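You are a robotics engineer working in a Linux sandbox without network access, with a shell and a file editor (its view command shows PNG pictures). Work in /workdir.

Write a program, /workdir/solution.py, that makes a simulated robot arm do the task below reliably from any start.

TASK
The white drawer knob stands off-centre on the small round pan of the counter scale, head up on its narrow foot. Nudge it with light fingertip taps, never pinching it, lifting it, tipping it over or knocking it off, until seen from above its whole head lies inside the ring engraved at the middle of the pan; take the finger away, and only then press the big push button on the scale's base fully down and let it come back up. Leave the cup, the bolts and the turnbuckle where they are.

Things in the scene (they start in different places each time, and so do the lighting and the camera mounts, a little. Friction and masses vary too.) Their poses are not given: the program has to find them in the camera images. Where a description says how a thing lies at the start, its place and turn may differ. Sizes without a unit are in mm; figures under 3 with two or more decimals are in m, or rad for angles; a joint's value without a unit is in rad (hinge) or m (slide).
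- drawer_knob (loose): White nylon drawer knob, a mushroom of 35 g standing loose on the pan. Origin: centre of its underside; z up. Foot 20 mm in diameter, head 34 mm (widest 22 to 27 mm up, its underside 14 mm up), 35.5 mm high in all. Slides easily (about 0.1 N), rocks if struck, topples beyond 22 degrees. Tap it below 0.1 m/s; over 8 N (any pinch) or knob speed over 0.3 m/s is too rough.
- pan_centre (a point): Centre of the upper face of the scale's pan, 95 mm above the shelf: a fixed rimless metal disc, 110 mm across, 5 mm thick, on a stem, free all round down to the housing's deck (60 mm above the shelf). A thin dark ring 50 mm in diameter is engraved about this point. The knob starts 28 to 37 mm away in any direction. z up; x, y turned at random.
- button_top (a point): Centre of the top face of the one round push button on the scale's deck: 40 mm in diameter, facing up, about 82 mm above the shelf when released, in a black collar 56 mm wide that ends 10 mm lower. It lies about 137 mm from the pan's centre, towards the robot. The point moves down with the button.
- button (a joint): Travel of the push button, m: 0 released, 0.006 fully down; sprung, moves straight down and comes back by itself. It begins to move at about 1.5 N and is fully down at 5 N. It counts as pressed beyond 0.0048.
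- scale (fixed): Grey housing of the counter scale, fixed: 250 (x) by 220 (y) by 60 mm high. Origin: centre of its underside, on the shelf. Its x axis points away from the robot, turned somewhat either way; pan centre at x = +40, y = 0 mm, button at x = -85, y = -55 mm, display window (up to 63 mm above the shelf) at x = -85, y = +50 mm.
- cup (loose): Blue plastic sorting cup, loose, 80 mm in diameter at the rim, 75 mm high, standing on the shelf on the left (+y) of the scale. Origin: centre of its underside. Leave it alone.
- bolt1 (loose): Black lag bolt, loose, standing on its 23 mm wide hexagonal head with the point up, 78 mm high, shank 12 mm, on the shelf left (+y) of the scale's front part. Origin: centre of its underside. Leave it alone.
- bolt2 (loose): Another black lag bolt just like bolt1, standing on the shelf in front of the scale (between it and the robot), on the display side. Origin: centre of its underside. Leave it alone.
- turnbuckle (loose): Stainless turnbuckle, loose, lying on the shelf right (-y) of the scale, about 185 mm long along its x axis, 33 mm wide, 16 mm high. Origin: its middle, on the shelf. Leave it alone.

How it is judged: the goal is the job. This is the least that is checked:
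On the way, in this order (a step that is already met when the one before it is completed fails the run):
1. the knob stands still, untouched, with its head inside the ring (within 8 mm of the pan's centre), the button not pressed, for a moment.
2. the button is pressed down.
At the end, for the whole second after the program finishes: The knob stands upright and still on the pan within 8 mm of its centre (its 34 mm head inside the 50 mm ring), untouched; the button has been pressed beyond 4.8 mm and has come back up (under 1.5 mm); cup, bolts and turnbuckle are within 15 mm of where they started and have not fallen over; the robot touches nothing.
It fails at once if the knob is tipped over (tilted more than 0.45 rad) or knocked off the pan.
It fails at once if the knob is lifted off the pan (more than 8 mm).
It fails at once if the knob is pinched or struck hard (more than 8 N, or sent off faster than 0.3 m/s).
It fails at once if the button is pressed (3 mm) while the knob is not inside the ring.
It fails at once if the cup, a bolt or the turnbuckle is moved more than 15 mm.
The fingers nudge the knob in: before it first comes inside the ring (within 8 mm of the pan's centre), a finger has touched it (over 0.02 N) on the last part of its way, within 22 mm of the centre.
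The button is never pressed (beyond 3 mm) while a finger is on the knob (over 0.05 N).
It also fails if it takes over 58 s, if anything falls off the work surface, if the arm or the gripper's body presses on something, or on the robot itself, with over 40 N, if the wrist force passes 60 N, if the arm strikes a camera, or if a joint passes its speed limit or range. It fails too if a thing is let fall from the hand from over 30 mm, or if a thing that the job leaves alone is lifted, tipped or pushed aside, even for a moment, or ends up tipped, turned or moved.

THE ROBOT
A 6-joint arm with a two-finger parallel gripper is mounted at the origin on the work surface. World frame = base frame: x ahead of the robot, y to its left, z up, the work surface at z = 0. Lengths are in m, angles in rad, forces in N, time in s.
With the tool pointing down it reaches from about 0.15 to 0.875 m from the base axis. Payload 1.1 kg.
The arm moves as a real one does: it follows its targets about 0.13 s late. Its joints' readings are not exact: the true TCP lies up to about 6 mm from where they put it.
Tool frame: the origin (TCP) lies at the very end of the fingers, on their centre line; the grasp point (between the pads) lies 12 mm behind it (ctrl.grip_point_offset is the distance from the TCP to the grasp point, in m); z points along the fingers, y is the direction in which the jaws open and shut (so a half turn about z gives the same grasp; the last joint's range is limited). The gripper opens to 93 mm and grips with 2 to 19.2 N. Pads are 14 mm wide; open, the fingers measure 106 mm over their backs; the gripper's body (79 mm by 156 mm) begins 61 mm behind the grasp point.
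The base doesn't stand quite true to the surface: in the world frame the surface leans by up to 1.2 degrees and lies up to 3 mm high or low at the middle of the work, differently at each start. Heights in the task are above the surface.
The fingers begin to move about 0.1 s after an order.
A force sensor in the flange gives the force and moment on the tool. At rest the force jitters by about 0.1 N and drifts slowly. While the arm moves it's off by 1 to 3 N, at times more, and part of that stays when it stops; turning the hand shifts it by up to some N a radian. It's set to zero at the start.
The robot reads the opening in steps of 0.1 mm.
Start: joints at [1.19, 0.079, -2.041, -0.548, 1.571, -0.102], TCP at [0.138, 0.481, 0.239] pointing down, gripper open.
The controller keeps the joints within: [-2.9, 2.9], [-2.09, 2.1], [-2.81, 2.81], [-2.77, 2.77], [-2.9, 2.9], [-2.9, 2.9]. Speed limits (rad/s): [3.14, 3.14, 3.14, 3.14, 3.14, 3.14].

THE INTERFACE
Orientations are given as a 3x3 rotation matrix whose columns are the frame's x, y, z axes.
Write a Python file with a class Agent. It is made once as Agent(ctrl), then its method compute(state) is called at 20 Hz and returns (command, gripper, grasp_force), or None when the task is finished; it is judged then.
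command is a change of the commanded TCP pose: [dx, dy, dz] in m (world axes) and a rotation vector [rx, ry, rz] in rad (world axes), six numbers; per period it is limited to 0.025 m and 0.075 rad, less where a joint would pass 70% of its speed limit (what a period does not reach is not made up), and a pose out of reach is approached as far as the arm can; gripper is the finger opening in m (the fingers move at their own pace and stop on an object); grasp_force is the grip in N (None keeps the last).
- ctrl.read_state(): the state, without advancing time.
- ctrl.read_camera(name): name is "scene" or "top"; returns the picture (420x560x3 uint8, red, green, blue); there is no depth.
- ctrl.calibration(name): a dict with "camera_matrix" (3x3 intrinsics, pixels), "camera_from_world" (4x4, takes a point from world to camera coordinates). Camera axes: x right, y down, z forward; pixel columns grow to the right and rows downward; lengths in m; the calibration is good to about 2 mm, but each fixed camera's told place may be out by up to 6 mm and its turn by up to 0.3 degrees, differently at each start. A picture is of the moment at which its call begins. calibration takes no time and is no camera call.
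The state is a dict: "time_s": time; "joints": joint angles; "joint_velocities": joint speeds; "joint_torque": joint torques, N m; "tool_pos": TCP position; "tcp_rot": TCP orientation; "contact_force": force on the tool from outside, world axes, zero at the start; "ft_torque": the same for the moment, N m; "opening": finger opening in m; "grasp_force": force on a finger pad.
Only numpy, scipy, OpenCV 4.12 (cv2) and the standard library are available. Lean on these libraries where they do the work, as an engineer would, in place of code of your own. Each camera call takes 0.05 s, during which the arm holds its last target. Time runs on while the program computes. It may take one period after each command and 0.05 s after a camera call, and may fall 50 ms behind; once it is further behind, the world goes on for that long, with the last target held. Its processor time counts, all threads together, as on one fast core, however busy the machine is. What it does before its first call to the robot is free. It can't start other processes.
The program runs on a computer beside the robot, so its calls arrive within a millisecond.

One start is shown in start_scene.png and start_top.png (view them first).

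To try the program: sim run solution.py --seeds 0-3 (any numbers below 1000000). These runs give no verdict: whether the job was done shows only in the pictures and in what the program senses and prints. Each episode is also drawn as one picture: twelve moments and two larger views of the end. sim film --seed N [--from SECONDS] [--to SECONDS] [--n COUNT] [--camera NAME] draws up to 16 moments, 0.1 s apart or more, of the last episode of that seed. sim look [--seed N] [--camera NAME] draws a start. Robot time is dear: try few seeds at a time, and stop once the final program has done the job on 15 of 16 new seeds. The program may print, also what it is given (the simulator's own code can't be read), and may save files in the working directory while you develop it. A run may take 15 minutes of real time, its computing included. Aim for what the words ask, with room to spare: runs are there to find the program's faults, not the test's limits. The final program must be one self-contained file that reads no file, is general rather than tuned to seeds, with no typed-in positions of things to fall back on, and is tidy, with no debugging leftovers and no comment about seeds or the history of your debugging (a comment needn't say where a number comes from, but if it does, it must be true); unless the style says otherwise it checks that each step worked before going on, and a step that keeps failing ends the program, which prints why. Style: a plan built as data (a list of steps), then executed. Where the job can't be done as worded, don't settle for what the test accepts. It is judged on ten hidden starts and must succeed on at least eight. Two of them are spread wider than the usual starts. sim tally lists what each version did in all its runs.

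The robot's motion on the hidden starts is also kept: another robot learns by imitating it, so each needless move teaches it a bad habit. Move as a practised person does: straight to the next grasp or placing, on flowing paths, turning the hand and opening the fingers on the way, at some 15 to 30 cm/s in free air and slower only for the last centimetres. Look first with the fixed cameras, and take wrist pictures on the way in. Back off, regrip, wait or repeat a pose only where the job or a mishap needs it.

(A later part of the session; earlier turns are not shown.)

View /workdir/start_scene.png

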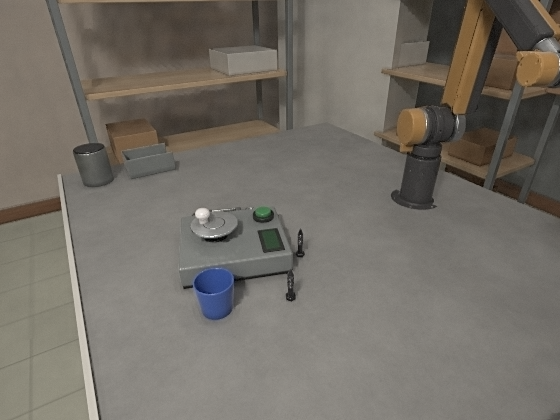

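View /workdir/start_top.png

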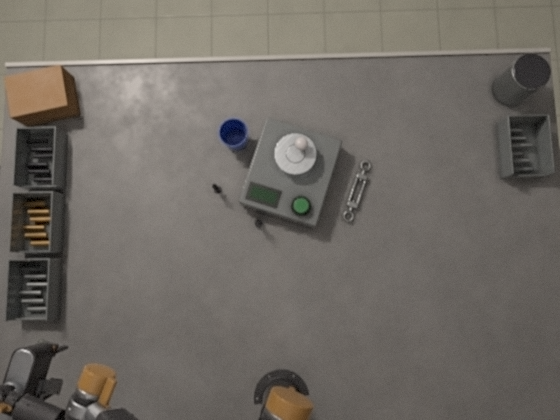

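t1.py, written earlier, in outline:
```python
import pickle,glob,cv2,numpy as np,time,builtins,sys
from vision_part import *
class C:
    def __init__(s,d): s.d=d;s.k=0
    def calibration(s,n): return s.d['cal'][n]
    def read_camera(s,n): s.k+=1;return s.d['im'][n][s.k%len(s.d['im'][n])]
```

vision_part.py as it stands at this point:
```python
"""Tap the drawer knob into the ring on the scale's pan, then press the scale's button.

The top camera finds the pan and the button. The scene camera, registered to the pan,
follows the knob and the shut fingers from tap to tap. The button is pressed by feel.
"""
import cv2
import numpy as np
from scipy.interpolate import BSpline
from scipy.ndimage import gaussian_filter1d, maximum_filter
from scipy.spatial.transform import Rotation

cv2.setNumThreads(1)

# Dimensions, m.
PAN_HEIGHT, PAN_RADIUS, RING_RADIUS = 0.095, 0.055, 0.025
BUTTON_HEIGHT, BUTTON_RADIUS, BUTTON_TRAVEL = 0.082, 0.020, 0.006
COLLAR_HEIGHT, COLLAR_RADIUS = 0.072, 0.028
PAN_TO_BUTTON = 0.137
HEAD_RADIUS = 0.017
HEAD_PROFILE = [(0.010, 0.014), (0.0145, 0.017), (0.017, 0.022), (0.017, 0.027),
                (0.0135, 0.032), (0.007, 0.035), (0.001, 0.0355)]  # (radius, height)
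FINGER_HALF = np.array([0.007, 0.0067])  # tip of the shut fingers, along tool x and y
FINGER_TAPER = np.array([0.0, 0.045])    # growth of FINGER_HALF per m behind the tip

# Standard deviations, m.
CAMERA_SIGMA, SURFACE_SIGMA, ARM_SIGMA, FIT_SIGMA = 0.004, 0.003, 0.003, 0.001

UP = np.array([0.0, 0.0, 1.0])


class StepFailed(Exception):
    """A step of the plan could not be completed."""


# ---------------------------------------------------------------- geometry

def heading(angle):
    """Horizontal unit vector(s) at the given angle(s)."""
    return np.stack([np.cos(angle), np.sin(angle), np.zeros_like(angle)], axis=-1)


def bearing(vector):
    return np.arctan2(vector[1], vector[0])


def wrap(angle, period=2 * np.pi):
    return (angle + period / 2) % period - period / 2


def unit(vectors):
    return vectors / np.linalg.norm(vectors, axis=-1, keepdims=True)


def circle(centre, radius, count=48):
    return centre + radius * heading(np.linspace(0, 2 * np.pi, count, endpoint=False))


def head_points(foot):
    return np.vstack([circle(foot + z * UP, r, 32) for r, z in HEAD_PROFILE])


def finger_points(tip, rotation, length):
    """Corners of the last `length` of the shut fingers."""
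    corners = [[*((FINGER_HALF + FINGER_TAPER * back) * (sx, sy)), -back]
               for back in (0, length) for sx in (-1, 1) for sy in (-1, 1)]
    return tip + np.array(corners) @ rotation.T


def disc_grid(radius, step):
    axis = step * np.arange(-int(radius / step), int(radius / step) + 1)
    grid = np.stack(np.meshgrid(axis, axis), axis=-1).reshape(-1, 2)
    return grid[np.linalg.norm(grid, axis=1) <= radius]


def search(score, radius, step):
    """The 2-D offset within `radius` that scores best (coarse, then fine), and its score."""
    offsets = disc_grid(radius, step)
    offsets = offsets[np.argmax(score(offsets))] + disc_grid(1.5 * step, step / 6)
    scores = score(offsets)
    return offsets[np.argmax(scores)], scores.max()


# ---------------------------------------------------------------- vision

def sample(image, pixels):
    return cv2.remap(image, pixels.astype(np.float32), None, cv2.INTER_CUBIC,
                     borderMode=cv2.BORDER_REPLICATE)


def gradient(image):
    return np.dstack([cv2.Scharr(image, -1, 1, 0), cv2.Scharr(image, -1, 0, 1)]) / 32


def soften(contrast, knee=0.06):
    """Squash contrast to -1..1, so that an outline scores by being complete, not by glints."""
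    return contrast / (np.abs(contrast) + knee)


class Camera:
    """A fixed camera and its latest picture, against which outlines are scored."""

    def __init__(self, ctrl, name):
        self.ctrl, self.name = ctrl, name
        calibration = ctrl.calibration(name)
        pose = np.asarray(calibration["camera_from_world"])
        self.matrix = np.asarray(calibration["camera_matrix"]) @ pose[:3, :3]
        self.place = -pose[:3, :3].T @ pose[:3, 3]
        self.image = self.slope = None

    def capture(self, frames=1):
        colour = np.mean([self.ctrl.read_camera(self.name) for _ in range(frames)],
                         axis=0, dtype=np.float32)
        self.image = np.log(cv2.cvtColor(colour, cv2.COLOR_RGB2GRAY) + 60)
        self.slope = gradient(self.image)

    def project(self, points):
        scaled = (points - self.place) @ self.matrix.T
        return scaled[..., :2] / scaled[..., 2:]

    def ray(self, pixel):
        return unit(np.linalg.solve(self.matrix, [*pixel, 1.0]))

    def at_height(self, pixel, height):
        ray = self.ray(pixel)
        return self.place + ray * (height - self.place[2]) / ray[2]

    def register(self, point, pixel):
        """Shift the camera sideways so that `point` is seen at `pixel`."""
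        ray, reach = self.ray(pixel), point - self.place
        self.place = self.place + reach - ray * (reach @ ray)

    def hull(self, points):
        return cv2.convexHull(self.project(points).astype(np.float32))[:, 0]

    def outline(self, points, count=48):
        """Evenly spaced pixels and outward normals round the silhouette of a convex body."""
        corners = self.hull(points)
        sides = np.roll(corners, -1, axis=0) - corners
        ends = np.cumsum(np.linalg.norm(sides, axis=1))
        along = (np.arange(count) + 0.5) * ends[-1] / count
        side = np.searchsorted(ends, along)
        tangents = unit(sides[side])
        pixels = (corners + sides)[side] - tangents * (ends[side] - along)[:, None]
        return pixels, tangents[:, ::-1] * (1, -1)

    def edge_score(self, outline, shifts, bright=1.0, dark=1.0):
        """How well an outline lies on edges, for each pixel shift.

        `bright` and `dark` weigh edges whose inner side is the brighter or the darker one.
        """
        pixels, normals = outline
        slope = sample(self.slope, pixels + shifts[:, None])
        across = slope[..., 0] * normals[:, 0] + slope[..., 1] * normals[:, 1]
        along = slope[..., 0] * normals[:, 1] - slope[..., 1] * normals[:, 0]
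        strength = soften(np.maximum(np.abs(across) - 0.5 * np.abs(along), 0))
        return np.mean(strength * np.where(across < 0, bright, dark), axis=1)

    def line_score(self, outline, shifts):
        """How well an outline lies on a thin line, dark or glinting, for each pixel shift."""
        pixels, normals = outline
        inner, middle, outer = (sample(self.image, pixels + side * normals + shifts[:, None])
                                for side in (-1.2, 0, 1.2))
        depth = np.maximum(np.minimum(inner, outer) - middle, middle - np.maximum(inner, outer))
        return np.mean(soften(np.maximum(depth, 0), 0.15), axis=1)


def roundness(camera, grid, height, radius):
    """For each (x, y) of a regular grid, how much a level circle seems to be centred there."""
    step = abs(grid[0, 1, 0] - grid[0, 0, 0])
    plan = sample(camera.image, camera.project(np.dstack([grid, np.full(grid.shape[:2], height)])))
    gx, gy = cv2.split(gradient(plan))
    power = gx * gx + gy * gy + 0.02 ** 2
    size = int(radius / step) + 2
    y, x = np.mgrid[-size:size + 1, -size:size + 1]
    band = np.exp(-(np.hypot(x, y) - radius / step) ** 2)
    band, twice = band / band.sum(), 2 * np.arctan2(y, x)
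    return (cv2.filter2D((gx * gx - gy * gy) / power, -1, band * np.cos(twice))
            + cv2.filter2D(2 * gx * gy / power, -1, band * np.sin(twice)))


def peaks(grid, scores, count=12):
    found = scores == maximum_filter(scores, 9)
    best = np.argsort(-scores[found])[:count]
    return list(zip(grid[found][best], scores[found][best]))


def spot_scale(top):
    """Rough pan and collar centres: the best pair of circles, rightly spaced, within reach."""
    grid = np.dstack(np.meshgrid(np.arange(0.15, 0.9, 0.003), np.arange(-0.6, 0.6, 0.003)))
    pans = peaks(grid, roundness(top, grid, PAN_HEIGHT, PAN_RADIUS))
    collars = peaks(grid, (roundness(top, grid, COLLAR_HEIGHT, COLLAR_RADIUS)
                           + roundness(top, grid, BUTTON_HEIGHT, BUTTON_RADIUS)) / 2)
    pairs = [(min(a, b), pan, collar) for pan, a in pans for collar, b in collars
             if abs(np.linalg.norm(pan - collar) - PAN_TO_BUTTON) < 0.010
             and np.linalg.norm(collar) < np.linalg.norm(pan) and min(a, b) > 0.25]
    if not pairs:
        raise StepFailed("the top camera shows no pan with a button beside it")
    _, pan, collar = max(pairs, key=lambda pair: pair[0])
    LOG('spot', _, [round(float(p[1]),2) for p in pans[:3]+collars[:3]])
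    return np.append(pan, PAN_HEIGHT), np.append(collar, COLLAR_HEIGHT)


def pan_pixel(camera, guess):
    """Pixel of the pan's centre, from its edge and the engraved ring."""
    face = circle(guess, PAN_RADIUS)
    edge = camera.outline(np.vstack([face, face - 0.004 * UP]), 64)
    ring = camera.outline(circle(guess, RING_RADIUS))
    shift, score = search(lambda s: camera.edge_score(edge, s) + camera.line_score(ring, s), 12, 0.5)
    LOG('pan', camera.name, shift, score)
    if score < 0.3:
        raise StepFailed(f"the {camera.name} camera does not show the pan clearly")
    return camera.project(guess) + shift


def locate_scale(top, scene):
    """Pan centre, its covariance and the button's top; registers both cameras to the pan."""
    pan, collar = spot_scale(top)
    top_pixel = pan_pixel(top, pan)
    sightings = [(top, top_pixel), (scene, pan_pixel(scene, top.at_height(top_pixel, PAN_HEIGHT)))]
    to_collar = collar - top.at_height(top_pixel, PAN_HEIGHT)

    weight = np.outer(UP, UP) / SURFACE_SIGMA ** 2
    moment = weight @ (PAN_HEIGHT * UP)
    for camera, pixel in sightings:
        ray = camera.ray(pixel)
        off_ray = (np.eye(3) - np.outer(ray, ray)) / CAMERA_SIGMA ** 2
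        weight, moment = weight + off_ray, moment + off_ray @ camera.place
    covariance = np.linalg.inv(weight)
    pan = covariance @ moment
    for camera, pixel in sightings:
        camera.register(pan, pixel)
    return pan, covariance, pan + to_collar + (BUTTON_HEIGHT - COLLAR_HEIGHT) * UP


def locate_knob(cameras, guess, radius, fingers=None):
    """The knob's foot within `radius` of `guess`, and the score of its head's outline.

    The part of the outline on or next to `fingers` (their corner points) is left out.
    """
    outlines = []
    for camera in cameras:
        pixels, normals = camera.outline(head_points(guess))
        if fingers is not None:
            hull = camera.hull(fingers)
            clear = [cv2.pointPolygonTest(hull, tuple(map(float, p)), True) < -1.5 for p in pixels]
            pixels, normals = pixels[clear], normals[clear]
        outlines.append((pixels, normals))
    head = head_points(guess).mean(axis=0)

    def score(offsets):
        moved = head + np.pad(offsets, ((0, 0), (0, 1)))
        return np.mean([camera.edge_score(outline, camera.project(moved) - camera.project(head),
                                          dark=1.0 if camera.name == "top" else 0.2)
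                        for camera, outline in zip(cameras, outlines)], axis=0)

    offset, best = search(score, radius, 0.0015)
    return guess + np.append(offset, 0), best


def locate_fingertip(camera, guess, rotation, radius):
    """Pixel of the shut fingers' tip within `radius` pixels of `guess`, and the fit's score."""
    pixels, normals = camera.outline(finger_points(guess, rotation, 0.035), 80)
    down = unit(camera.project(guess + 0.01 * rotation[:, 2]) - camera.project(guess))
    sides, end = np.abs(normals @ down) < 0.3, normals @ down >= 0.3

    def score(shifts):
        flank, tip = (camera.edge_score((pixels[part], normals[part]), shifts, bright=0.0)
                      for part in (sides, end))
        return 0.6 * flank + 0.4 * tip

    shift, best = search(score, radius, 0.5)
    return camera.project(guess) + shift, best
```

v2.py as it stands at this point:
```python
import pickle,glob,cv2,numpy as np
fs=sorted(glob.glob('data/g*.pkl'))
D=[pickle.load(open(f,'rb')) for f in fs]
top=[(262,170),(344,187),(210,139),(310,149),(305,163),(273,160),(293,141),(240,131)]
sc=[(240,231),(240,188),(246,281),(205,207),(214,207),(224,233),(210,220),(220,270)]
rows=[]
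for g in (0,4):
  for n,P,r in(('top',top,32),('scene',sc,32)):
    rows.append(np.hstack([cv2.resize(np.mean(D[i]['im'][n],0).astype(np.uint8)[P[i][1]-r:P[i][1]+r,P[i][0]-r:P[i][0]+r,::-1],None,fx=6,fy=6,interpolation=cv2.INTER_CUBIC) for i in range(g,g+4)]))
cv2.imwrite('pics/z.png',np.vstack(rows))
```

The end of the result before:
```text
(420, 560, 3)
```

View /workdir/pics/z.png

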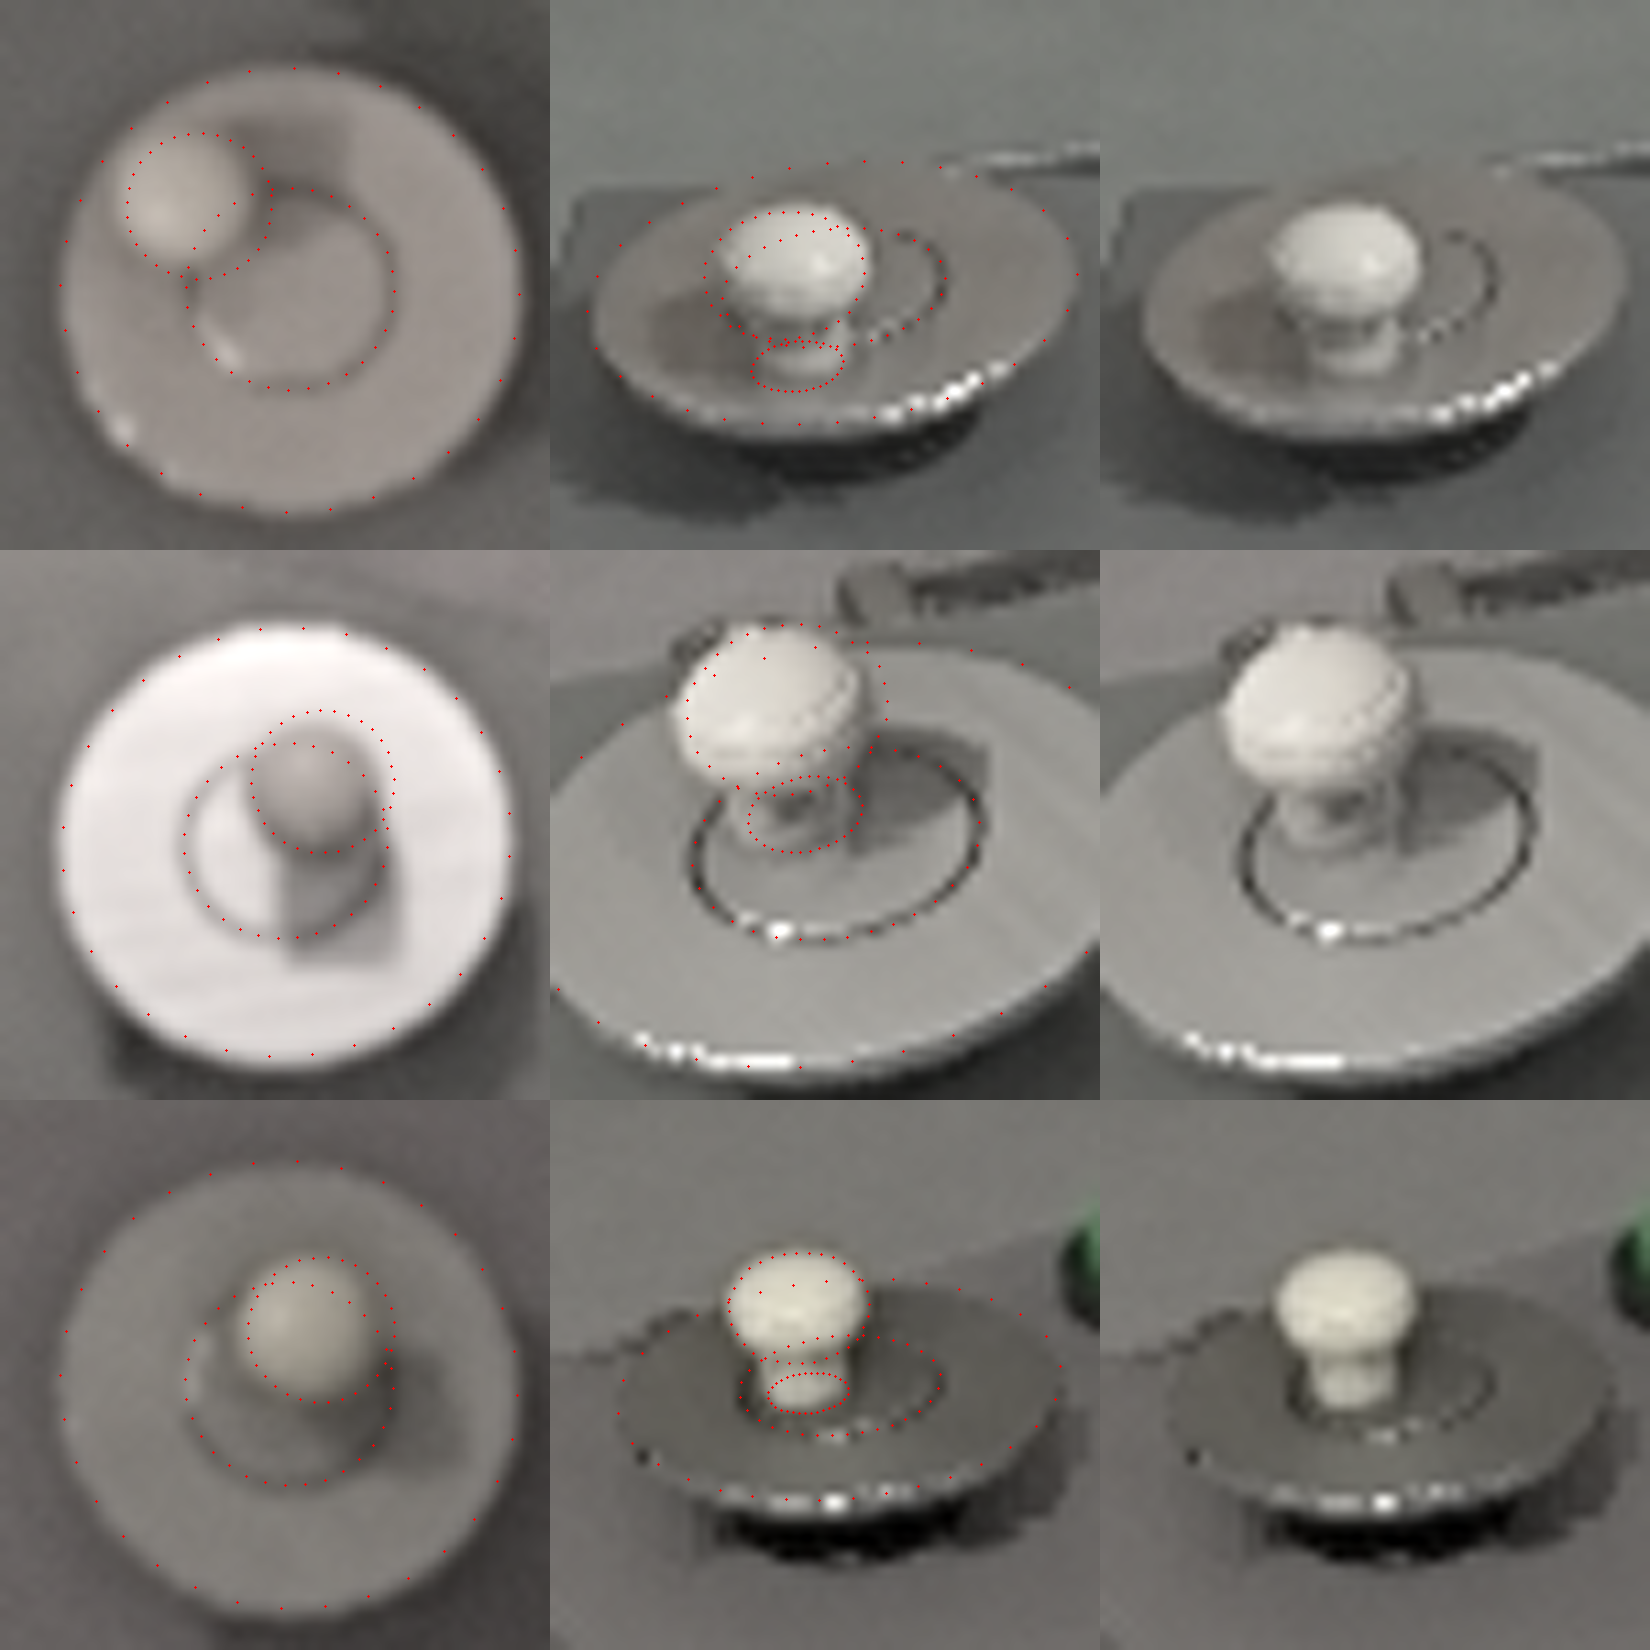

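```bash
cd /workdir; cat > t4.py <<'E'
from t1 import *
import vision_part as V, itertools
builtins.LOG=lambda *a:0
S=[]
for f in sorted(glob.glob('data/g*.pkl')):
    d=pickle.load(open(f,'rb'));c=C(d)
    top,sc=Camera(c,'top'),Camera(c,'scene');top.capture(3);sc.capture(3)
    pan,cov,b=locate_scale(top,sc);k,s=locate_knob([top,sc],pan,.047);S.append((top,sc,pan,k))
R=[]
for knee,r1,r2,r3 in itertools.product((.03,.06,.2),(11,13,14.5),(15.5,16.2,17),(11,12.5,14)):
    V.soften.__defaults__=(knee,)
    V.HEAD_PROFILE=np.array([(9,14),(r1,17),(r2,22),(r2,27),(r3,32),(r3/2.2,35),(1,35.5)])/1e3
    E=[]
    for top,sc,pan,k in S:
        kt,s1=locate_knob([top],k,.007);ks,s2=locate_knob([sc],k,.007);a=unit((pan-sc.place)*(1,1,0))
        E.append([(ks-kt)@a*1e3,np.cross(a,ks-kt)[2]*1e3,s1,s2])
    E=np.array(E);print(knee,r1,r2,r3,E.mean(0),E.std(0)[:2])
E
python3 t4.py
```

```text
0.03 11 15.5 11 [ 3.83 -0.35  0.72  0.77] [1.73 2.14]
0.03 11 15.5 12.5 [ 2.39 -0.28  0.72  0.77] [1.4  2.04]
0.03 11 15.5 14 [ 1.15 -0.09  0.72  0.76] [1.52 1.94]
0.03 11 16.2 11 [ 3.72 -0.38  0.71  0.76] [1.8  1.94]
0.03 11 16.2 12.5 [ 2.19 -0.39  0.71  0.76] [1.51 1.91]
0.03 11 16.2 14 [ 1.21 -0.2   0.71  0.76] [1.66 1.89]
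0.03 11 17 11 [2.37 0.01 0.67 0.74] [1.67 1.82]
0.03 11 17 12.5 [1.84 0.05 0.67 0.75] [1.75 1.79]
0.03 11 17 14 [ 1.05 -0.13  0.67  0.74] [1.83 1.91]
0.03 13 15.5 11 [ 3.69 -0.23  0.72  0.78] [1.6  2.01]
0.03 13 15.5 12.5 [ 2.43 -0.19  0.72  0.77] [1.44 1.9 ]
0.03 13 15.5 14 [ 1.58 -0.09  0.72  0.77] [1.31 1.87]
0.03 13 16.2 11 [ 3.54 -0.3   0.71  0.77] [1.59 1.89]
0.03 13 16.2 12.5 [ 2.25 -0.35  0.71  0.77] [1.51 1.89]
0.03 13 16.2 14 [ 1.4  -0.18  0.71  0.76] [1.49 1.95]
0.03 13 17 11 [2.57 0.01 0.67 0.74] [1.67 1.81]
0.03 13 17 12.5 [2.   0.07 0.67 0.75] [1.7  1.78]
0.03 13 17 14 [ 1.25 -0.07  0.67  0.74] [1.81 1.82]
0.03 14.5 15.5 11 [ 4.21 -0.47  0.72  0.77] [1.39 1.74]
0.03 14.5 15.5 12.5 [ 3.45 -0.38  0.72  0.77] [1.22 1.76]
0.03 14.5 15.5 14 [ 2.3  -0.17  0.72  0.75] [1.5  1.74]
0.03 14.5 16.2 11 [ 3.78 -0.35  0.71  0.77] [1.38 1.95]
0.03 14.5 16.2 12.5 [ 3.25 -0.25  0.71  0.76] [1.33 1.98]
0.03 14.5 16.2 14 [ 2.24 -0.16  0.71  0.74] [1.44 1.9 ]
0.03 14.5 17 11 [ 3.34 -0.02  0.67  0.74] [1.64 1.83]
0.03 14.5 17 12.5 [2.9  0.01 0.67 0.74] [1.66 1.86]
0.03 14.5 17 14 [2.16 0.05 0.67 0.73] [1.67 1.8 ]
0.06 11 15.5 11 [ 3.11 -0.38  0.57  0.65] [1.31 2.04]
0.06 11 15.5 12.5 [ 2.05 -0.35  0.57  0.65] [1.38 1.92]
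0.06 11 15.5 14 [ 1.04 -0.16  0.57  0.64] [1.42 1.91]
0.06 11 16.2 11 [ 2.97 -0.49  0.55  0.64] [1.32 1.95]
0.06 11 16.2 12.5 [ 2.05 -0.34  0.55  0.65] [1.48 1.85]
0.06 11 16.2 14 [ 1.05 -0.16  0.55  0.64] [1.47 1.88]
0.06 11 17 11 [ 2.12 -0.44  0.51  0.62] [1.67 2.11]
0.06 11 17 12.5 [ 1.61 -0.37  0.51  0.63] [1.71 2.11]
0.06 11 17 14 [ 0.79 -0.38  0.51  0.62] [1.67 2.1 ]
0.06 13 15.5 11 [ 3.47 -0.27  0.57  0.66] [1.48 1.95]
0.06 13 15.5 12.5 [ 2.28 -0.24  0.57  0.66] [1.39 1.85]
0.06 13 15.5 14 [ 1.33 -0.14  0.57  0.64] [1.41 1.84]
0.06 13 16.2 11 [ 3.37 -0.29  0.55  0.65] [1.5 1.9]
0.06 13 16.2 12.5 [ 2.23 -0.23  0.55  0.65] [1.35 1.87]
0.06 13 16.2 14 [ 1.15 -0.13  0.55  0.64] [1.58 1.79]
0.06 13 17 11 [ 2.36 -0.37  0.51  0.63] [1.64 2.13]
0.06 13 17 12.5 [ 1.74 -0.36  0.51  0.63] [1.63 2.1 ]
0.06 13 17 14 [ 1.02 -0.38  0.51  0.62] [1.79 2.09]
0.06 14.5 15.5 11 [ 4.03 -0.43  0.57  0.66] [1.31 1.8 ]
0.06 14.5 15.5 12.5 [ 3.15 -0.33  0.57  0.65] [1.45 1.76]
0.06 14.5 15.5 14 [ 2.05 -0.29  0.57  0.62] [1.57 1.68]
0.06 14.5 16.2 11 [ 3.73 -0.23  0.55  0.65] [1.25 1.93]
0.06 14.5 16.2 12.5 [ 2.98 -0.23  0.55  0.64] [1.44 1.88]
0.06 14.5 16.2 14 [ 2.07 -0.16  0.55  0.62] [1.46 1.85]
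0.06 14.5 17 11 [ 3.16 -0.32  0.51  0.62] [1.67 2.06]
0.06 14.5 17 12.5 [ 2.62 -0.35  0.51  0.62] [1.62 2.1 ]
0.06 14.5 17 14 [ 1.75 -0.42  0.51  0.6 ] [1.7  2.03]
0.2 11 15.5 11 [ 2.75 -0.4   0.29  0.39] [1.16 2.04]
0.2 11 15.5 12.5 [ 1.6  -0.29  0.29  0.39] [1.26 1.98]
0.2 11 15.5 14 [ 0.29 -0.28  0.29  0.38] [1.34 1.85]
0.2 11 16.2 11 [ 2.52 -0.34  0.28  0.38] [1.32 1.87]
0.2 11 16.2 12.5 [ 1.57 -0.33  0.28  0.39] [1.36 1.88]
0.2 11 16.2 14 [ 0.41 -0.18  0.28  0.38] [1.48 1.69]
0.2 11 17 11 [ 2.14 -0.54  0.25  0.37] [1.54 1.71]
0.2 11 17 12.5 [ 1.44 -0.48  0.25  0.38] [1.55 1.87]
0.2 11 17 14 [ 0.4  -0.42  0.25  0.37] [1.57 1.84]
0.2 13 15.5 11 [ 3.24 -0.28  0.29  0.4 ] [1.39 2.03]
0.2 13 15.5 12.5 [ 1.96 -0.18  0.29  0.4 ] [1.33 1.89]
0.2 13 15.5 14 [ 0.77 -0.15  0.29  0.38] [1.43 1.85]
0.2 13 16.2 11 [ 2.8  -0.28  0.28  0.39] [1.46 1.84]
0.2 13 16.2 12.5 [ 1.86 -0.22  0.28  0.39] [1.42 1.8 ]
0.2 13 16.2 14 [ 0.68 -0.19  0.28  0.38] [1.48 1.74]
0.2 13 17 11 [ 2.25 -0.6   0.25  0.37] [1.45 1.66]
0.2 13 17 12.5 [ 1.61 -0.5   0.25  0.38] [1.51 1.7 ]
0.2 13 17 14 [ 0.66 -0.5   0.25  0.37] [1.57 1.84]
0.2 14.5 15.5 11 [ 3.55 -0.39  0.29  0.4 ] [1.29 1.82]
0.2 14.5 15.5 12.5 [ 2.61 -0.41  0.29  0.39] [1.29 1.78]
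0.2 14.5 15.5 14 [ 1.37 -0.35  0.29  0.37] [1.75 1.75]
0.2 14.5 16.2 11 [ 3.37 -0.12  0.28  0.39] [1.4  1.79]
0.2 14.5 16.2 12.5 [ 2.41 -0.19  0.28  0.38] [1.48 1.74]
0.2 14.5 16.2 14 [ 1.42 -0.16  0.28  0.36] [1.81 1.66]
0.2 14.5 17 11 [ 3.   -0.57  0.25  0.37] [1.58 1.73]
0.2 14.5 17 12.5 [ 2.24 -0.47  0.25  0.37] [1.51 1.69]
0.2 14.5 17 14 [ 1.18 -0.51  0.25  0.36] [1.68 1.71]
```

```bash
cd /workdir; python3 - <<'E'
s=open('vision_part.py').read()
s=s.replace("""[(0.010, 0.014), (0.0145, 0.017), (0.017, 0.022), (0.017, 0.027),
                (0.0135, 0.032), (0.007, 0.035), (0.001, 0.0355)]  # (radius, height)""","""[(0.009, 0.014), (0.012, 0.017), (0.0163, 0.022), (0.0163, 0.027),
                (0.0138, 0.032), (0.006, 0.035), (0.001, 0.0355)]  # apparent (radius, height)""")
s=s.replace("knee=0.06","knee=0.1").replace("import BSpline","import BPoly").replace("gaussian_filter1d, ","")
open('vision_part.py','w').write(s)
E
cat > motion_part.py <<'E'


# ---------------------------------------------------------------- motion

class Arm:
    """Streams smooth motions with the fingers shut and pointing down.

    Motions are generators that yield one command per control period.
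    """

    def __init__(self, ctrl):
        self.state = ctrl.read_state
        start = self.state()
        self.target, self.rotation = np.array(start["tool_pos"]), np.array(start["tcp_rot"])

    def step(self, shift=np.zeros(3), turn=np.zeros(3)):
        self.target = self.target + shift
        self.rotation = Rotation.from_rotvec(turn).as_matrix() @ self.rotation
        return np.concatenate([shift, turn]), 0.0, SHUT_FORCE

    def glide(self, controls, speed, yaw=None, entry=0.0, leave=0.0):
        """Follow a Bezier curve, entering and leaving at the given speeds, turning on the way."""
        curve = BPoly(np.array([self.target, *controls])[:, None], [0, 1])(np.linspace(0, 1, 300))
        pieces = np.linalg.norm(np.diff(curve, axis=0), axis=1)
        gone = np.append(0, np.cumsum(pieces))
        limit = np.minimum(speed, np.sqrt(np.minimum(entry ** 2 + 2 * SPEED_UP * gone,
                                                     leave ** 2 + 2 * SLOW_DOWN * (gone[-1] - gone))))
        times = np.append(0, np.cumsum(2 * pieces / (limit[1:] + limit[:-1] + 1e-9)))
        turn = np.zeros(3)
        if yaw is not None:
            goal = np.column_stack([heading(yaw), heading(yaw - np.pi / 2), -UP])
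            turn = Rotation.from_matrix(goal @ self.rotation.T).as_rotvec()
        duration = max(times[-1], np.linalg.norm(turn) / TURN_SPEED)
        phase = np.linspace(0, 1, int(duration / PERIOD) + 2)
        path = np.column_stack([np.interp(phase * times[-1], times, axis) for axis in curve.T])
        for shift, share in zip(np.diff(path, axis=0), np.diff(phase ** 2 * (3 - 2 * phase))):
            yield self.step(shift, share * turn)

    def settle(self):
        """Let the arm catch up with its target."""
        for _ in range(20):
            if np.linalg.norm(self.state()["tool_pos"] - self.target) < 0.001:
                return
            yield self.step()
        raise StepFailed("the arm does not reach its target")

    def lift_force(self):
        return self.state()["contact_force"][2]

    def height(self):
        return self.state()["tool_pos"][2]


# ---------------------------------------------------------------- the job

class Agent:
    def __init__(self, ctrl):
        self.arm = Arm(ctrl)
        self.top, self.scene = Camera(ctrl, "top"), Camera(ctrl, "scene")
        self.pan = self.button = self.knob = None
        # Where the cameras put the fingertip, less where the joints put it, and its covariance.
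        self.bias, self.bias_covariance = np.zeros(3), None
        self.push = None  # direction in which the finger faces the knob
        self.commands = self.execute([
            Step("survey", self.survey, retry_from="survey"),
            Step("reach beside the knob", self.reach_knob, retry_from="reach beside the knob"),
            Step("tap the knob in", self.tap_in, retry_from="reach beside the knob"),
            Step("move to the button", self.reach_button, retry_from="reach beside the knob"),
            Step("press the button", self.press_button, retry_from="press the button"),
        ])

    def compute(self, state):
        return next(self.commands, None)

    def execute(self, plan):
        names = [step.name for step in plan]
        failures = dict.fromkeys(names, 0)
        index = 0
        while index < len(plan):
            step = plan[index]
            try:
                yield from step.action()
                index += 1
            except StepFailed as reason:
                failures[step.name] += 1
                if failures[step.name] == MAX_TRIES or self.arm.state()["time_s"] > LAST_RETRY:
                    print(f"Giving up at '{step.name}': {reason}.")
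                    return
                print(f"Retrying after '{step.name}': {reason}.")
                index = names.index(step.retry_from)
        print(f"Done: knob {1000 * self.miss():.1f} mm from the centre, button pressed and released.")

    # Estimates

    def miss(self):
        return np.linalg.norm(self.pan - self.knob)

    def correct_bias(self, axes, errors, sigma):
        """Kalman update from the fingertip's position errors measured along `axes`."""
        spread = self.bias_covariance
        gain = spread @ axes.T @ np.linalg.inv(axes @ spread @ axes.T + sigma ** 2 * np.eye(len(axes)))
        self.bias = self.bias + gain @ errors
        self.bias_covariance = spread - gain @ axes @ spread

    def look(self):
        """Take a scene picture; return the fingertip's pose at that moment."""
        state = self.arm.state()
        self.scene.capture()
        return state["tool_pos"] + self.bias, state["tcp_rot"]

    def sight_fingertip(self):
        tip, rotation = self.look()
        pixel, score = locate_fingertip(self.scene, tip, rotation, 10)
        LOG('finger', pixel - self.scene.project(tip), score)
        if score < MIN_FINGER_SCORE:
            raise StepFailed("the scene camera does not show the fingertip")
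        axes = null_space(self.scene.ray(pixel)[None]).T
        self.correct_bias(axes, axes @ (self.scene.place - tip), FIT_SIGMA)
        SNAP(self)

    def sight_knob(self, guess, radius):
        fingers = finger_points(*self.look(), 0.07)
        for reach in (radius, 0.004):
            guess, score = locate_knob([self.scene], guess, reach, fingers)
        LOG('knob', (guess - self.pan) * 1e3, score)
        if score < MIN_KNOB_SCORE:
            raise StepFailed("the scene camera has lost the knob")
        self.knob = guess
        SNAP(self)

    # Aiming

    def aim(self):
        """Aim from the knob at the pan's centre; return a yaw that pushes with a flat side.

        Of the four such yaws, take one that keeps the hand's body out of the camera's way.
        """
        self.push = unit(self.pan - self.knob)
        broadside, current = bearing(self.scene.place - self.pan), bearing(self.arm.rotation[:, 0])
        yaw = current + wrap(bearing(self.push) - current, np.pi / 2)
        if abs(wrap(yaw - broadside)) > MAX_SKEW:
            yaw = broadside + wrap(yaw - broadside, np.pi / 2)
        return yaw

    def behind_knob(self, gap, push=None):
        """Arm target with `gap` between finger and head; a negative gap moves the knob."""
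        push = self.push if push is None else push
        return self.knob - (TOUCH_DISTANCE + gap) * push + TAP_HEIGHT * UP - self.bias

    # Steps

    def survey(self):
        self.top.capture(2)
        self.scene.capture()
        self.pan, covariance, self.button = locate_scale(self.top, self.scene)
        self.bias_covariance = covariance + ARM_SIGMA ** 2 * np.eye(3)
        self.knob, score = locate_knob([self.top, self.scene], self.pan, 0.05)
        LOG('survey', self.pan, (self.knob - self.pan) * 1e3, score)
        if score < MIN_KNOB_SCORE:
            raise StepFailed("no knob is seen on the pan")
        yield self.arm.step()

    def reach_knob(self):
        """Swing over and come down behind the knob, sighting the fingertip on the way."""
        arm = self.arm
        if np.linalg.norm((arm.target - self.pan)[:2]) < PAN_TO_BUTTON + COLLAR_RADIUS:
            # After a mishap: get the hand out of the view and find the knob afresh.
            yield from arm.glide([np.append(arm.target[:2], self.pan[2] + 0.09)], NEAR_SPEED)
            yield from arm.settle()
            self.sight_knob(self.pan, 0.05)
        yaw = self.aim()
        above = self.behind_knob(ENTRY_GAP) + 0.04 * UP
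        yield from arm.glide([above + 0.06 * UP, above + 0.02 * UP, above], TRAVEL_SPEED, yaw,
                             leave=SIGHTING_SPEED)
        self.sight_fingertip()
        beside = self.behind_knob(ENTRY_GAP)
        yield from arm.glide([arm.target - 0.01 * UP, beside + 0.02 * UP, beside,
                              self.behind_knob(ENTRY_GAP - 0.004)], NEAR_SPEED,
                             entry=SIGHTING_SPEED, leave=TAP_SPEED)

    def tap_in(self):
        yield from self.tap(entry=TAP_SPEED)
        for _ in range(MAX_TAPS):
            if self.miss() < CENTRED:
                return
            yield from self.tap(*(yield from self.line_up()))
        if self.miss() > ACCEPTED:
            raise StepFailed(f"the knob is still {1000 * self.miss():.0f} mm off centre")

    def line_up(self):
        """Re-aim. A small change is folded into the next tap; a large one means going round."""
        before = bearing(self.push)
        yaw = self.aim()
        swing = wrap(bearing(self.push) - before)
        if max(abs(swing), abs(wrap(yaw - bearing(self.arm.rotation[:, 0])))) < 0.35:
            return [self.behind_knob(RECOIL)] * 2, yaw
        arc = [self.behind_knob(ENTRY_GAP, heading(before + share * swing))
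               for share in np.linspace(0, 1, 12)]
        yield from self.arm.glide([*arc, self.behind_knob(ENTRY_GAP / 2)], NEAR_SPEED, yaw)
        return [], None

    def tap(self, lead_in=(), yaw=None, entry=0.0):
        """One slow stroke towards the centre, off the knob again, and a look at the result."""
        doubt = np.sqrt(self.push @ self.bias_covariance @ self.push)
        advance = self.miss() / np.ceil(self.miss() / MAX_ADVANCE)
        advance = max(min(advance, self.miss() - 2 * (doubt - FIT_SIGMA)), 0.002)
        start, expected = self.knob, self.knob + advance * self.push
        yield from self.arm.glide([*lead_in, self.behind_knob(-advance)], TAP_SPEED, yaw, entry)
        yield from self.arm.settle()
        yield from self.arm.glide([self.behind_knob(RECOIL - advance)], TAP_SPEED)
        self.sight_knob(expected, 0.015)
        moved = (self.knob - start) @ self.push
        LOG('tap', round(self.arm.state()['time_s'],2), 'dir', np.degrees(bearing(self.push)).round(), 'adv,moved,side,doubt', np.array([advance, moved, np.cross(self.push, self.knob - start)[2], doubt]) * 1e3, self.bias * 1e3)
        if moved > 0.0015:
            self.correct_bias(self.push[None], [moved - advance], 1.5 * FIT_SIGMA)
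        else:  # no contact: the finger is at least this much farther back than thought
            self.bias = self.bias - min(advance, 0.005) * self.push

    def reach_button(self):
        """Rise clear of the knob, arc over to the button and confirm the knob from there."""
        clear = self.arm.target - 0.012 * self.push
        above = self.button + BUTTON_GAP * UP - self.bias
        yield from self.arm.glide([clear + 0.03 * UP, clear + 0.07 * UP, above + 0.08 * UP, above],
                                  TRAVEL_SPEED)
        yield from self.arm.settle()
        self.sight_knob(self.knob, 0.02)
        if self.miss() > ACCEPTED:
            raise StepFailed(f"the knob is {1000 * self.miss():.0f} mm off centre")

    def press_button(self):
        """Press until the end stop is felt, then let the spring bring the button back."""
        arm = self.arm
        idle, above = arm.lift_force(), arm.target
        force = 0.0
        while force < BOTTOMED_FORCE and above[2] - arm.target[2] < 2 * BUTTON_GAP + BUTTON_TRAVEL:
            yield arm.step(-UP * PERIOD * (FEEL_SPEED if force < TOUCH_FORCE else PRESS_SPEED))
            force = arm.lift_force() - idle
        yield from arm.glide([above + 0.025 * UP], NEAR_SPEED)
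        yield from arm.settle()
        if force < BOTTOMED_FORCE:
            raise StepFailed("the button's end stop was not felt")
E
python3 - <<'E'
s=open('/workdir/vision_part.py').read()
s=s.replace("import cv2\n","from collections import namedtuple\n\nimport cv2\n",1).replace("from scipy.ndimage","from scipy.linalg import null_space\nfrom scipy.ndimage")
s=s.replace("UP = np.array([0.0, 0.0, 1.0])\n",'''# Least outline scores (0 to 1) that count as seeing a thing.
MIN_KNOB_SCORE, MIN_FINGER_SCORE = 0.2, 0.2

# Tapping, m.
TOUCH_DISTANCE = HEAD_RADIUS + FINGER_HALF[0]  # between the axes of knob and finger
TAP_HEIGHT = 0.013    # fingertip above the pan: the finger's side meets the head's widest band
ENTRY_GAP = 0.014     # between finger and head while coming down or going round
MAX_ADVANCE = 0.015   # of the knob in one tap
RECOIL = 0.003        # of the finger after a tap
CENTRED = 0.003       # tapping ends this near the centre
ACCEPTED = 0.005      # the button is pressed only with the knob this near

# Pressing, m and N.
BUTTON_GAP = 0.012
TOUCH_FORCE, BOTTOMED_FORCE = 1.5, 8.0

# Motion, in m, rad, s and N.
PERIOD = 0.05
TRAVEL_SPEED, NEAR_SPEED, SIGHTING_SPEED, TAP_SPEED = 0.28, 0.09, 0.06, 0.035
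FEEL_SPEED, PRESS_SPEED = 0.025, 0.01
SPEED_UP, SLOW_DOWN = 0.6, 0.3
TURN_SPEED = 0.9
SHUT_FORCE = 10.0

MAX_TAPS, MAX_TRIES, LAST_RETRY = 8, 3, 40.0

UP = np.array([0.0, 0.0, 1.0])

Step = namedtuple("Step", "name action retry_from")
''')
open('/workdir/src.py','w').write(s+open('/workdir/motion_part.py').read())
E
rm vision_part.py motion_part.py; sed -i 's/vision_part/src/' t*.py
cat > devtail.py <<'E'

import pickle,time
np.set_printoptions(precision=2,suppress=True,linewidth=200)
REC={'snaps':[],'trace':[],'pics':[]}
def LOG(*a): print(*[round(float(x),2) if isinstance(x,(float,np.floating)) else x for x in a])
def SNAP(a): REC['snaps'].append((len(REC['pics'])-1,a.knob.copy(),a.bias.copy()))
class Spy:
    def __init__(s,c): s.c=c;s.calibration=c.calibration;s.read_state=c.read_state
    def read_camera(s,n):
        st=s.c.read_state();im=s.c.read_camera(n);REC['pics'].append((n,st,im));return im
Base=Agent
class Agent(Base):
    def __init__(s,c): s.c=Spy(c);super().__init__(s.c)
    def compute(s,st):
        REC['trace'].append((st,s.arm.target.copy()));return super().compute(st)
    def execute(s,plan):
        yield from super().execute(plan)
        REC['end']=s.arm.state()['time_s'];s.scene.capture()
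        if s.pan is not None:
            p=s.arm.target
            yield from s.arm.glide([p+.12*UP,np.array([.25,-.35,.25])],.4)
            s.top.capture(3);s.scene.capture()
            print('AUDIT t=%.1f'%REC['end'],*[(locate_knob(m,s.knob,.006)[0]-s.pan)[:2]*1e3 for m in([s.top],[s.scene])])
        REC.update(cal={n:s.c.calibration(n) for n in('top','scene')},pan=s.pan,button=s.button,place={'top':s.top.place,'scene':s.scene.place})
        f='data/r%d.pkl'%(time.time_ns()//1000000%10**8);pickle.dump(REC,open(f,'wb'));print(f)
E
cat > show.py <<'E'
from t1 import *
rows=[]
for f in sys.argv[1:]:
    R=pickle.load(open(f,'rb'));c=C(R);M={n:Camera(c,n) for n in R['cal']}
    for n in M:M[n].place=R['place'][n]
    pan=R['pan'];o=[]
    for i,k,b in R['snaps'][:6]:
        n,st,im=R['pics'][i];tip=st['tool_pos']+b
        o.append(crop(im,M[n],(tip if not o else pan+.025*UP),[head_points(k),finger_points(tip,st['tcp_rot'],.035)],r=26,z=5))
    o+=[o[0]*0]*(6-len(o));o.append(crop(R['pics'][-2][2],M['top'],pan,[],r=26,z=5));rows.append(np.hstack(o))
cv2.imwrite('pics/z.png',np.vstack(rows))
E
cat src.py devtail.py > dev.py; sim run dev.py --seeds 0-2 | tee log; python3 show.py $(grep -o 'data/r.*pkl' log)
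```

View /workdir/pics/z.png

```text
seed 0: stopped at 0.25 s: the program stopped with an error, or used up its computing time (0.25 s, 0.05 s of it while the program computed)
  peaks (forces smoothed over 0.04 s; joint_speed as a share of its limit): {'wrist_N': 0.04, 'joint_speed': 0.0}
  printed:
    Traceback (most recent call last):
      File "/workdir/dev.py", line 559, in compute
        REC['trace'].append((st,s.arm.target.copy()));return super().compute(st)
                                                             ~~~~~~~~~~~~~~~^^^^
      File "/workdir/dev.py", line 376, in compute
        return next(self.commands, None)
      File "/workdir/dev.py", line 561, in execute
        yield from super().execute(plan)
      File "/workdir/dev.py", line 385, in execute
        yield from step.action()
      File "/workdir/dev.py", line 474, in reach_knob
        yaw = self.aim()
      File "/workdir/dev.py", line 444, in aim
        if abs(wrap(yaw - broadside)) > MAX_SKEW:
                                        ^^^^^^^^
    NameError: name 'MAX_SKEW' is not defined
    spot 0.89 [0.91, 0.41, 0.37, 0.89, 0.42, 0.4]
    pan top [ 0.  -0.5] 0.81
    pan scene [ 3.25 -2.75] 0.57
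    survey [ 0.66 -0.1   0.1 ] [14.25 26.    0.  ] 0.47
seed 1: stopped at 0.25 s: the program stopped with an error, or used up its computing time (0.25 s, 0.05 s of it while the program computed)
  peaks (forces smoothed over 0.04 s; joint_speed as a share of its limit): {'wrist_N': 0.05, 'joint_speed': 0.0}
  printed:
    Traceback (most recent call last):
      File "/workdir/dev.py", line 559, in compute
        REC['trace'].append((st,s.arm.target.copy()));return super().compute(st)
                                                             ~~~~~~~~~~~~~~~^^^^
      File "/workdir/dev.py", line 376, in compute
        return next(self.commands, None)
      File "/workdir/dev.py", line 561, in execute
        yield from super().execute(plan)
      File "/workdir/dev.py", line 385, in execute
        yield from step.action()
      File "/workdir/dev.py", line 474, in reach_knob
        yaw = self.aim()
      File "/workdir/dev.py", line 444, in aim
        if abs(wrap(yaw - broadside)) > MAX_SKEW:
                                        ^^^^^^^^
    NameError: name 'MAX_SKEW' is not defined
    spot 0.89 [0.89, 0.37, 0.34, 0.89, 0.46, 0.36]
    pan top [-0.58  0.  ] 0.73
    pan scene [-4.    1.67] 0.68
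    survey [0.61 0.04 0.09] [9.5 9.5 0. ] 0.47
seed 2: stopped at 0.25 s: the program stopped with an error, or used up its computing time (0.25 s, 0.05 s of it while the program computed)
  peaks (forces smoothed over 0.04 s; joint_speed as a share of its limit): {'wrist_N': 0.02, 'joint_speed': 0.0}
  printed:
    Traceback (most recent call last):
      File "/workdir/dev.py", line 559, in compute
        REC['trace'].append((st,s.arm.target.copy()));return super().compute(st)
                                                             ~~~~~~~~~~~~~~~^^^^
      File "/workdir/dev.py", line 376, in compute
        return next(self.commands, None)
      File "/workdir/dev.py", line 561, in execute
        yield from super().execute(plan)
      File "/workdir/dev.py", line 385, in execute
        yield from step.action()
      File "/workdir/dev.py", line 474, in reach_knob
        yaw = self.aim()
      File "/workdir/dev.py", line 444, in aim
        if abs(wrap(yaw - broadside)) > MAX_SKEW:
                                        ^^^^^^^^
    NameError: name 'MAX_SKEW' is not defined
    spot 0.86 [0.9, 0.44, 0.37, 0.86, 0.41, 0.38]
    pan top [-0.42  0.33] 0.74
    pan scene [ 5.17 -1.08] 0.7
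    survey [0.69 0.18 0.1 ] [11.25  3.75  0.  ] 0.51
3 run
Traceback (most recent call last):
  File "/workdir/show.py", line 11, in <module>
    cv2.imwrite('pics/z.png',np.vstack(rows))
                             ~~~~~~~~~^^^^^^
ValueError: need at least one array to concatenate
```

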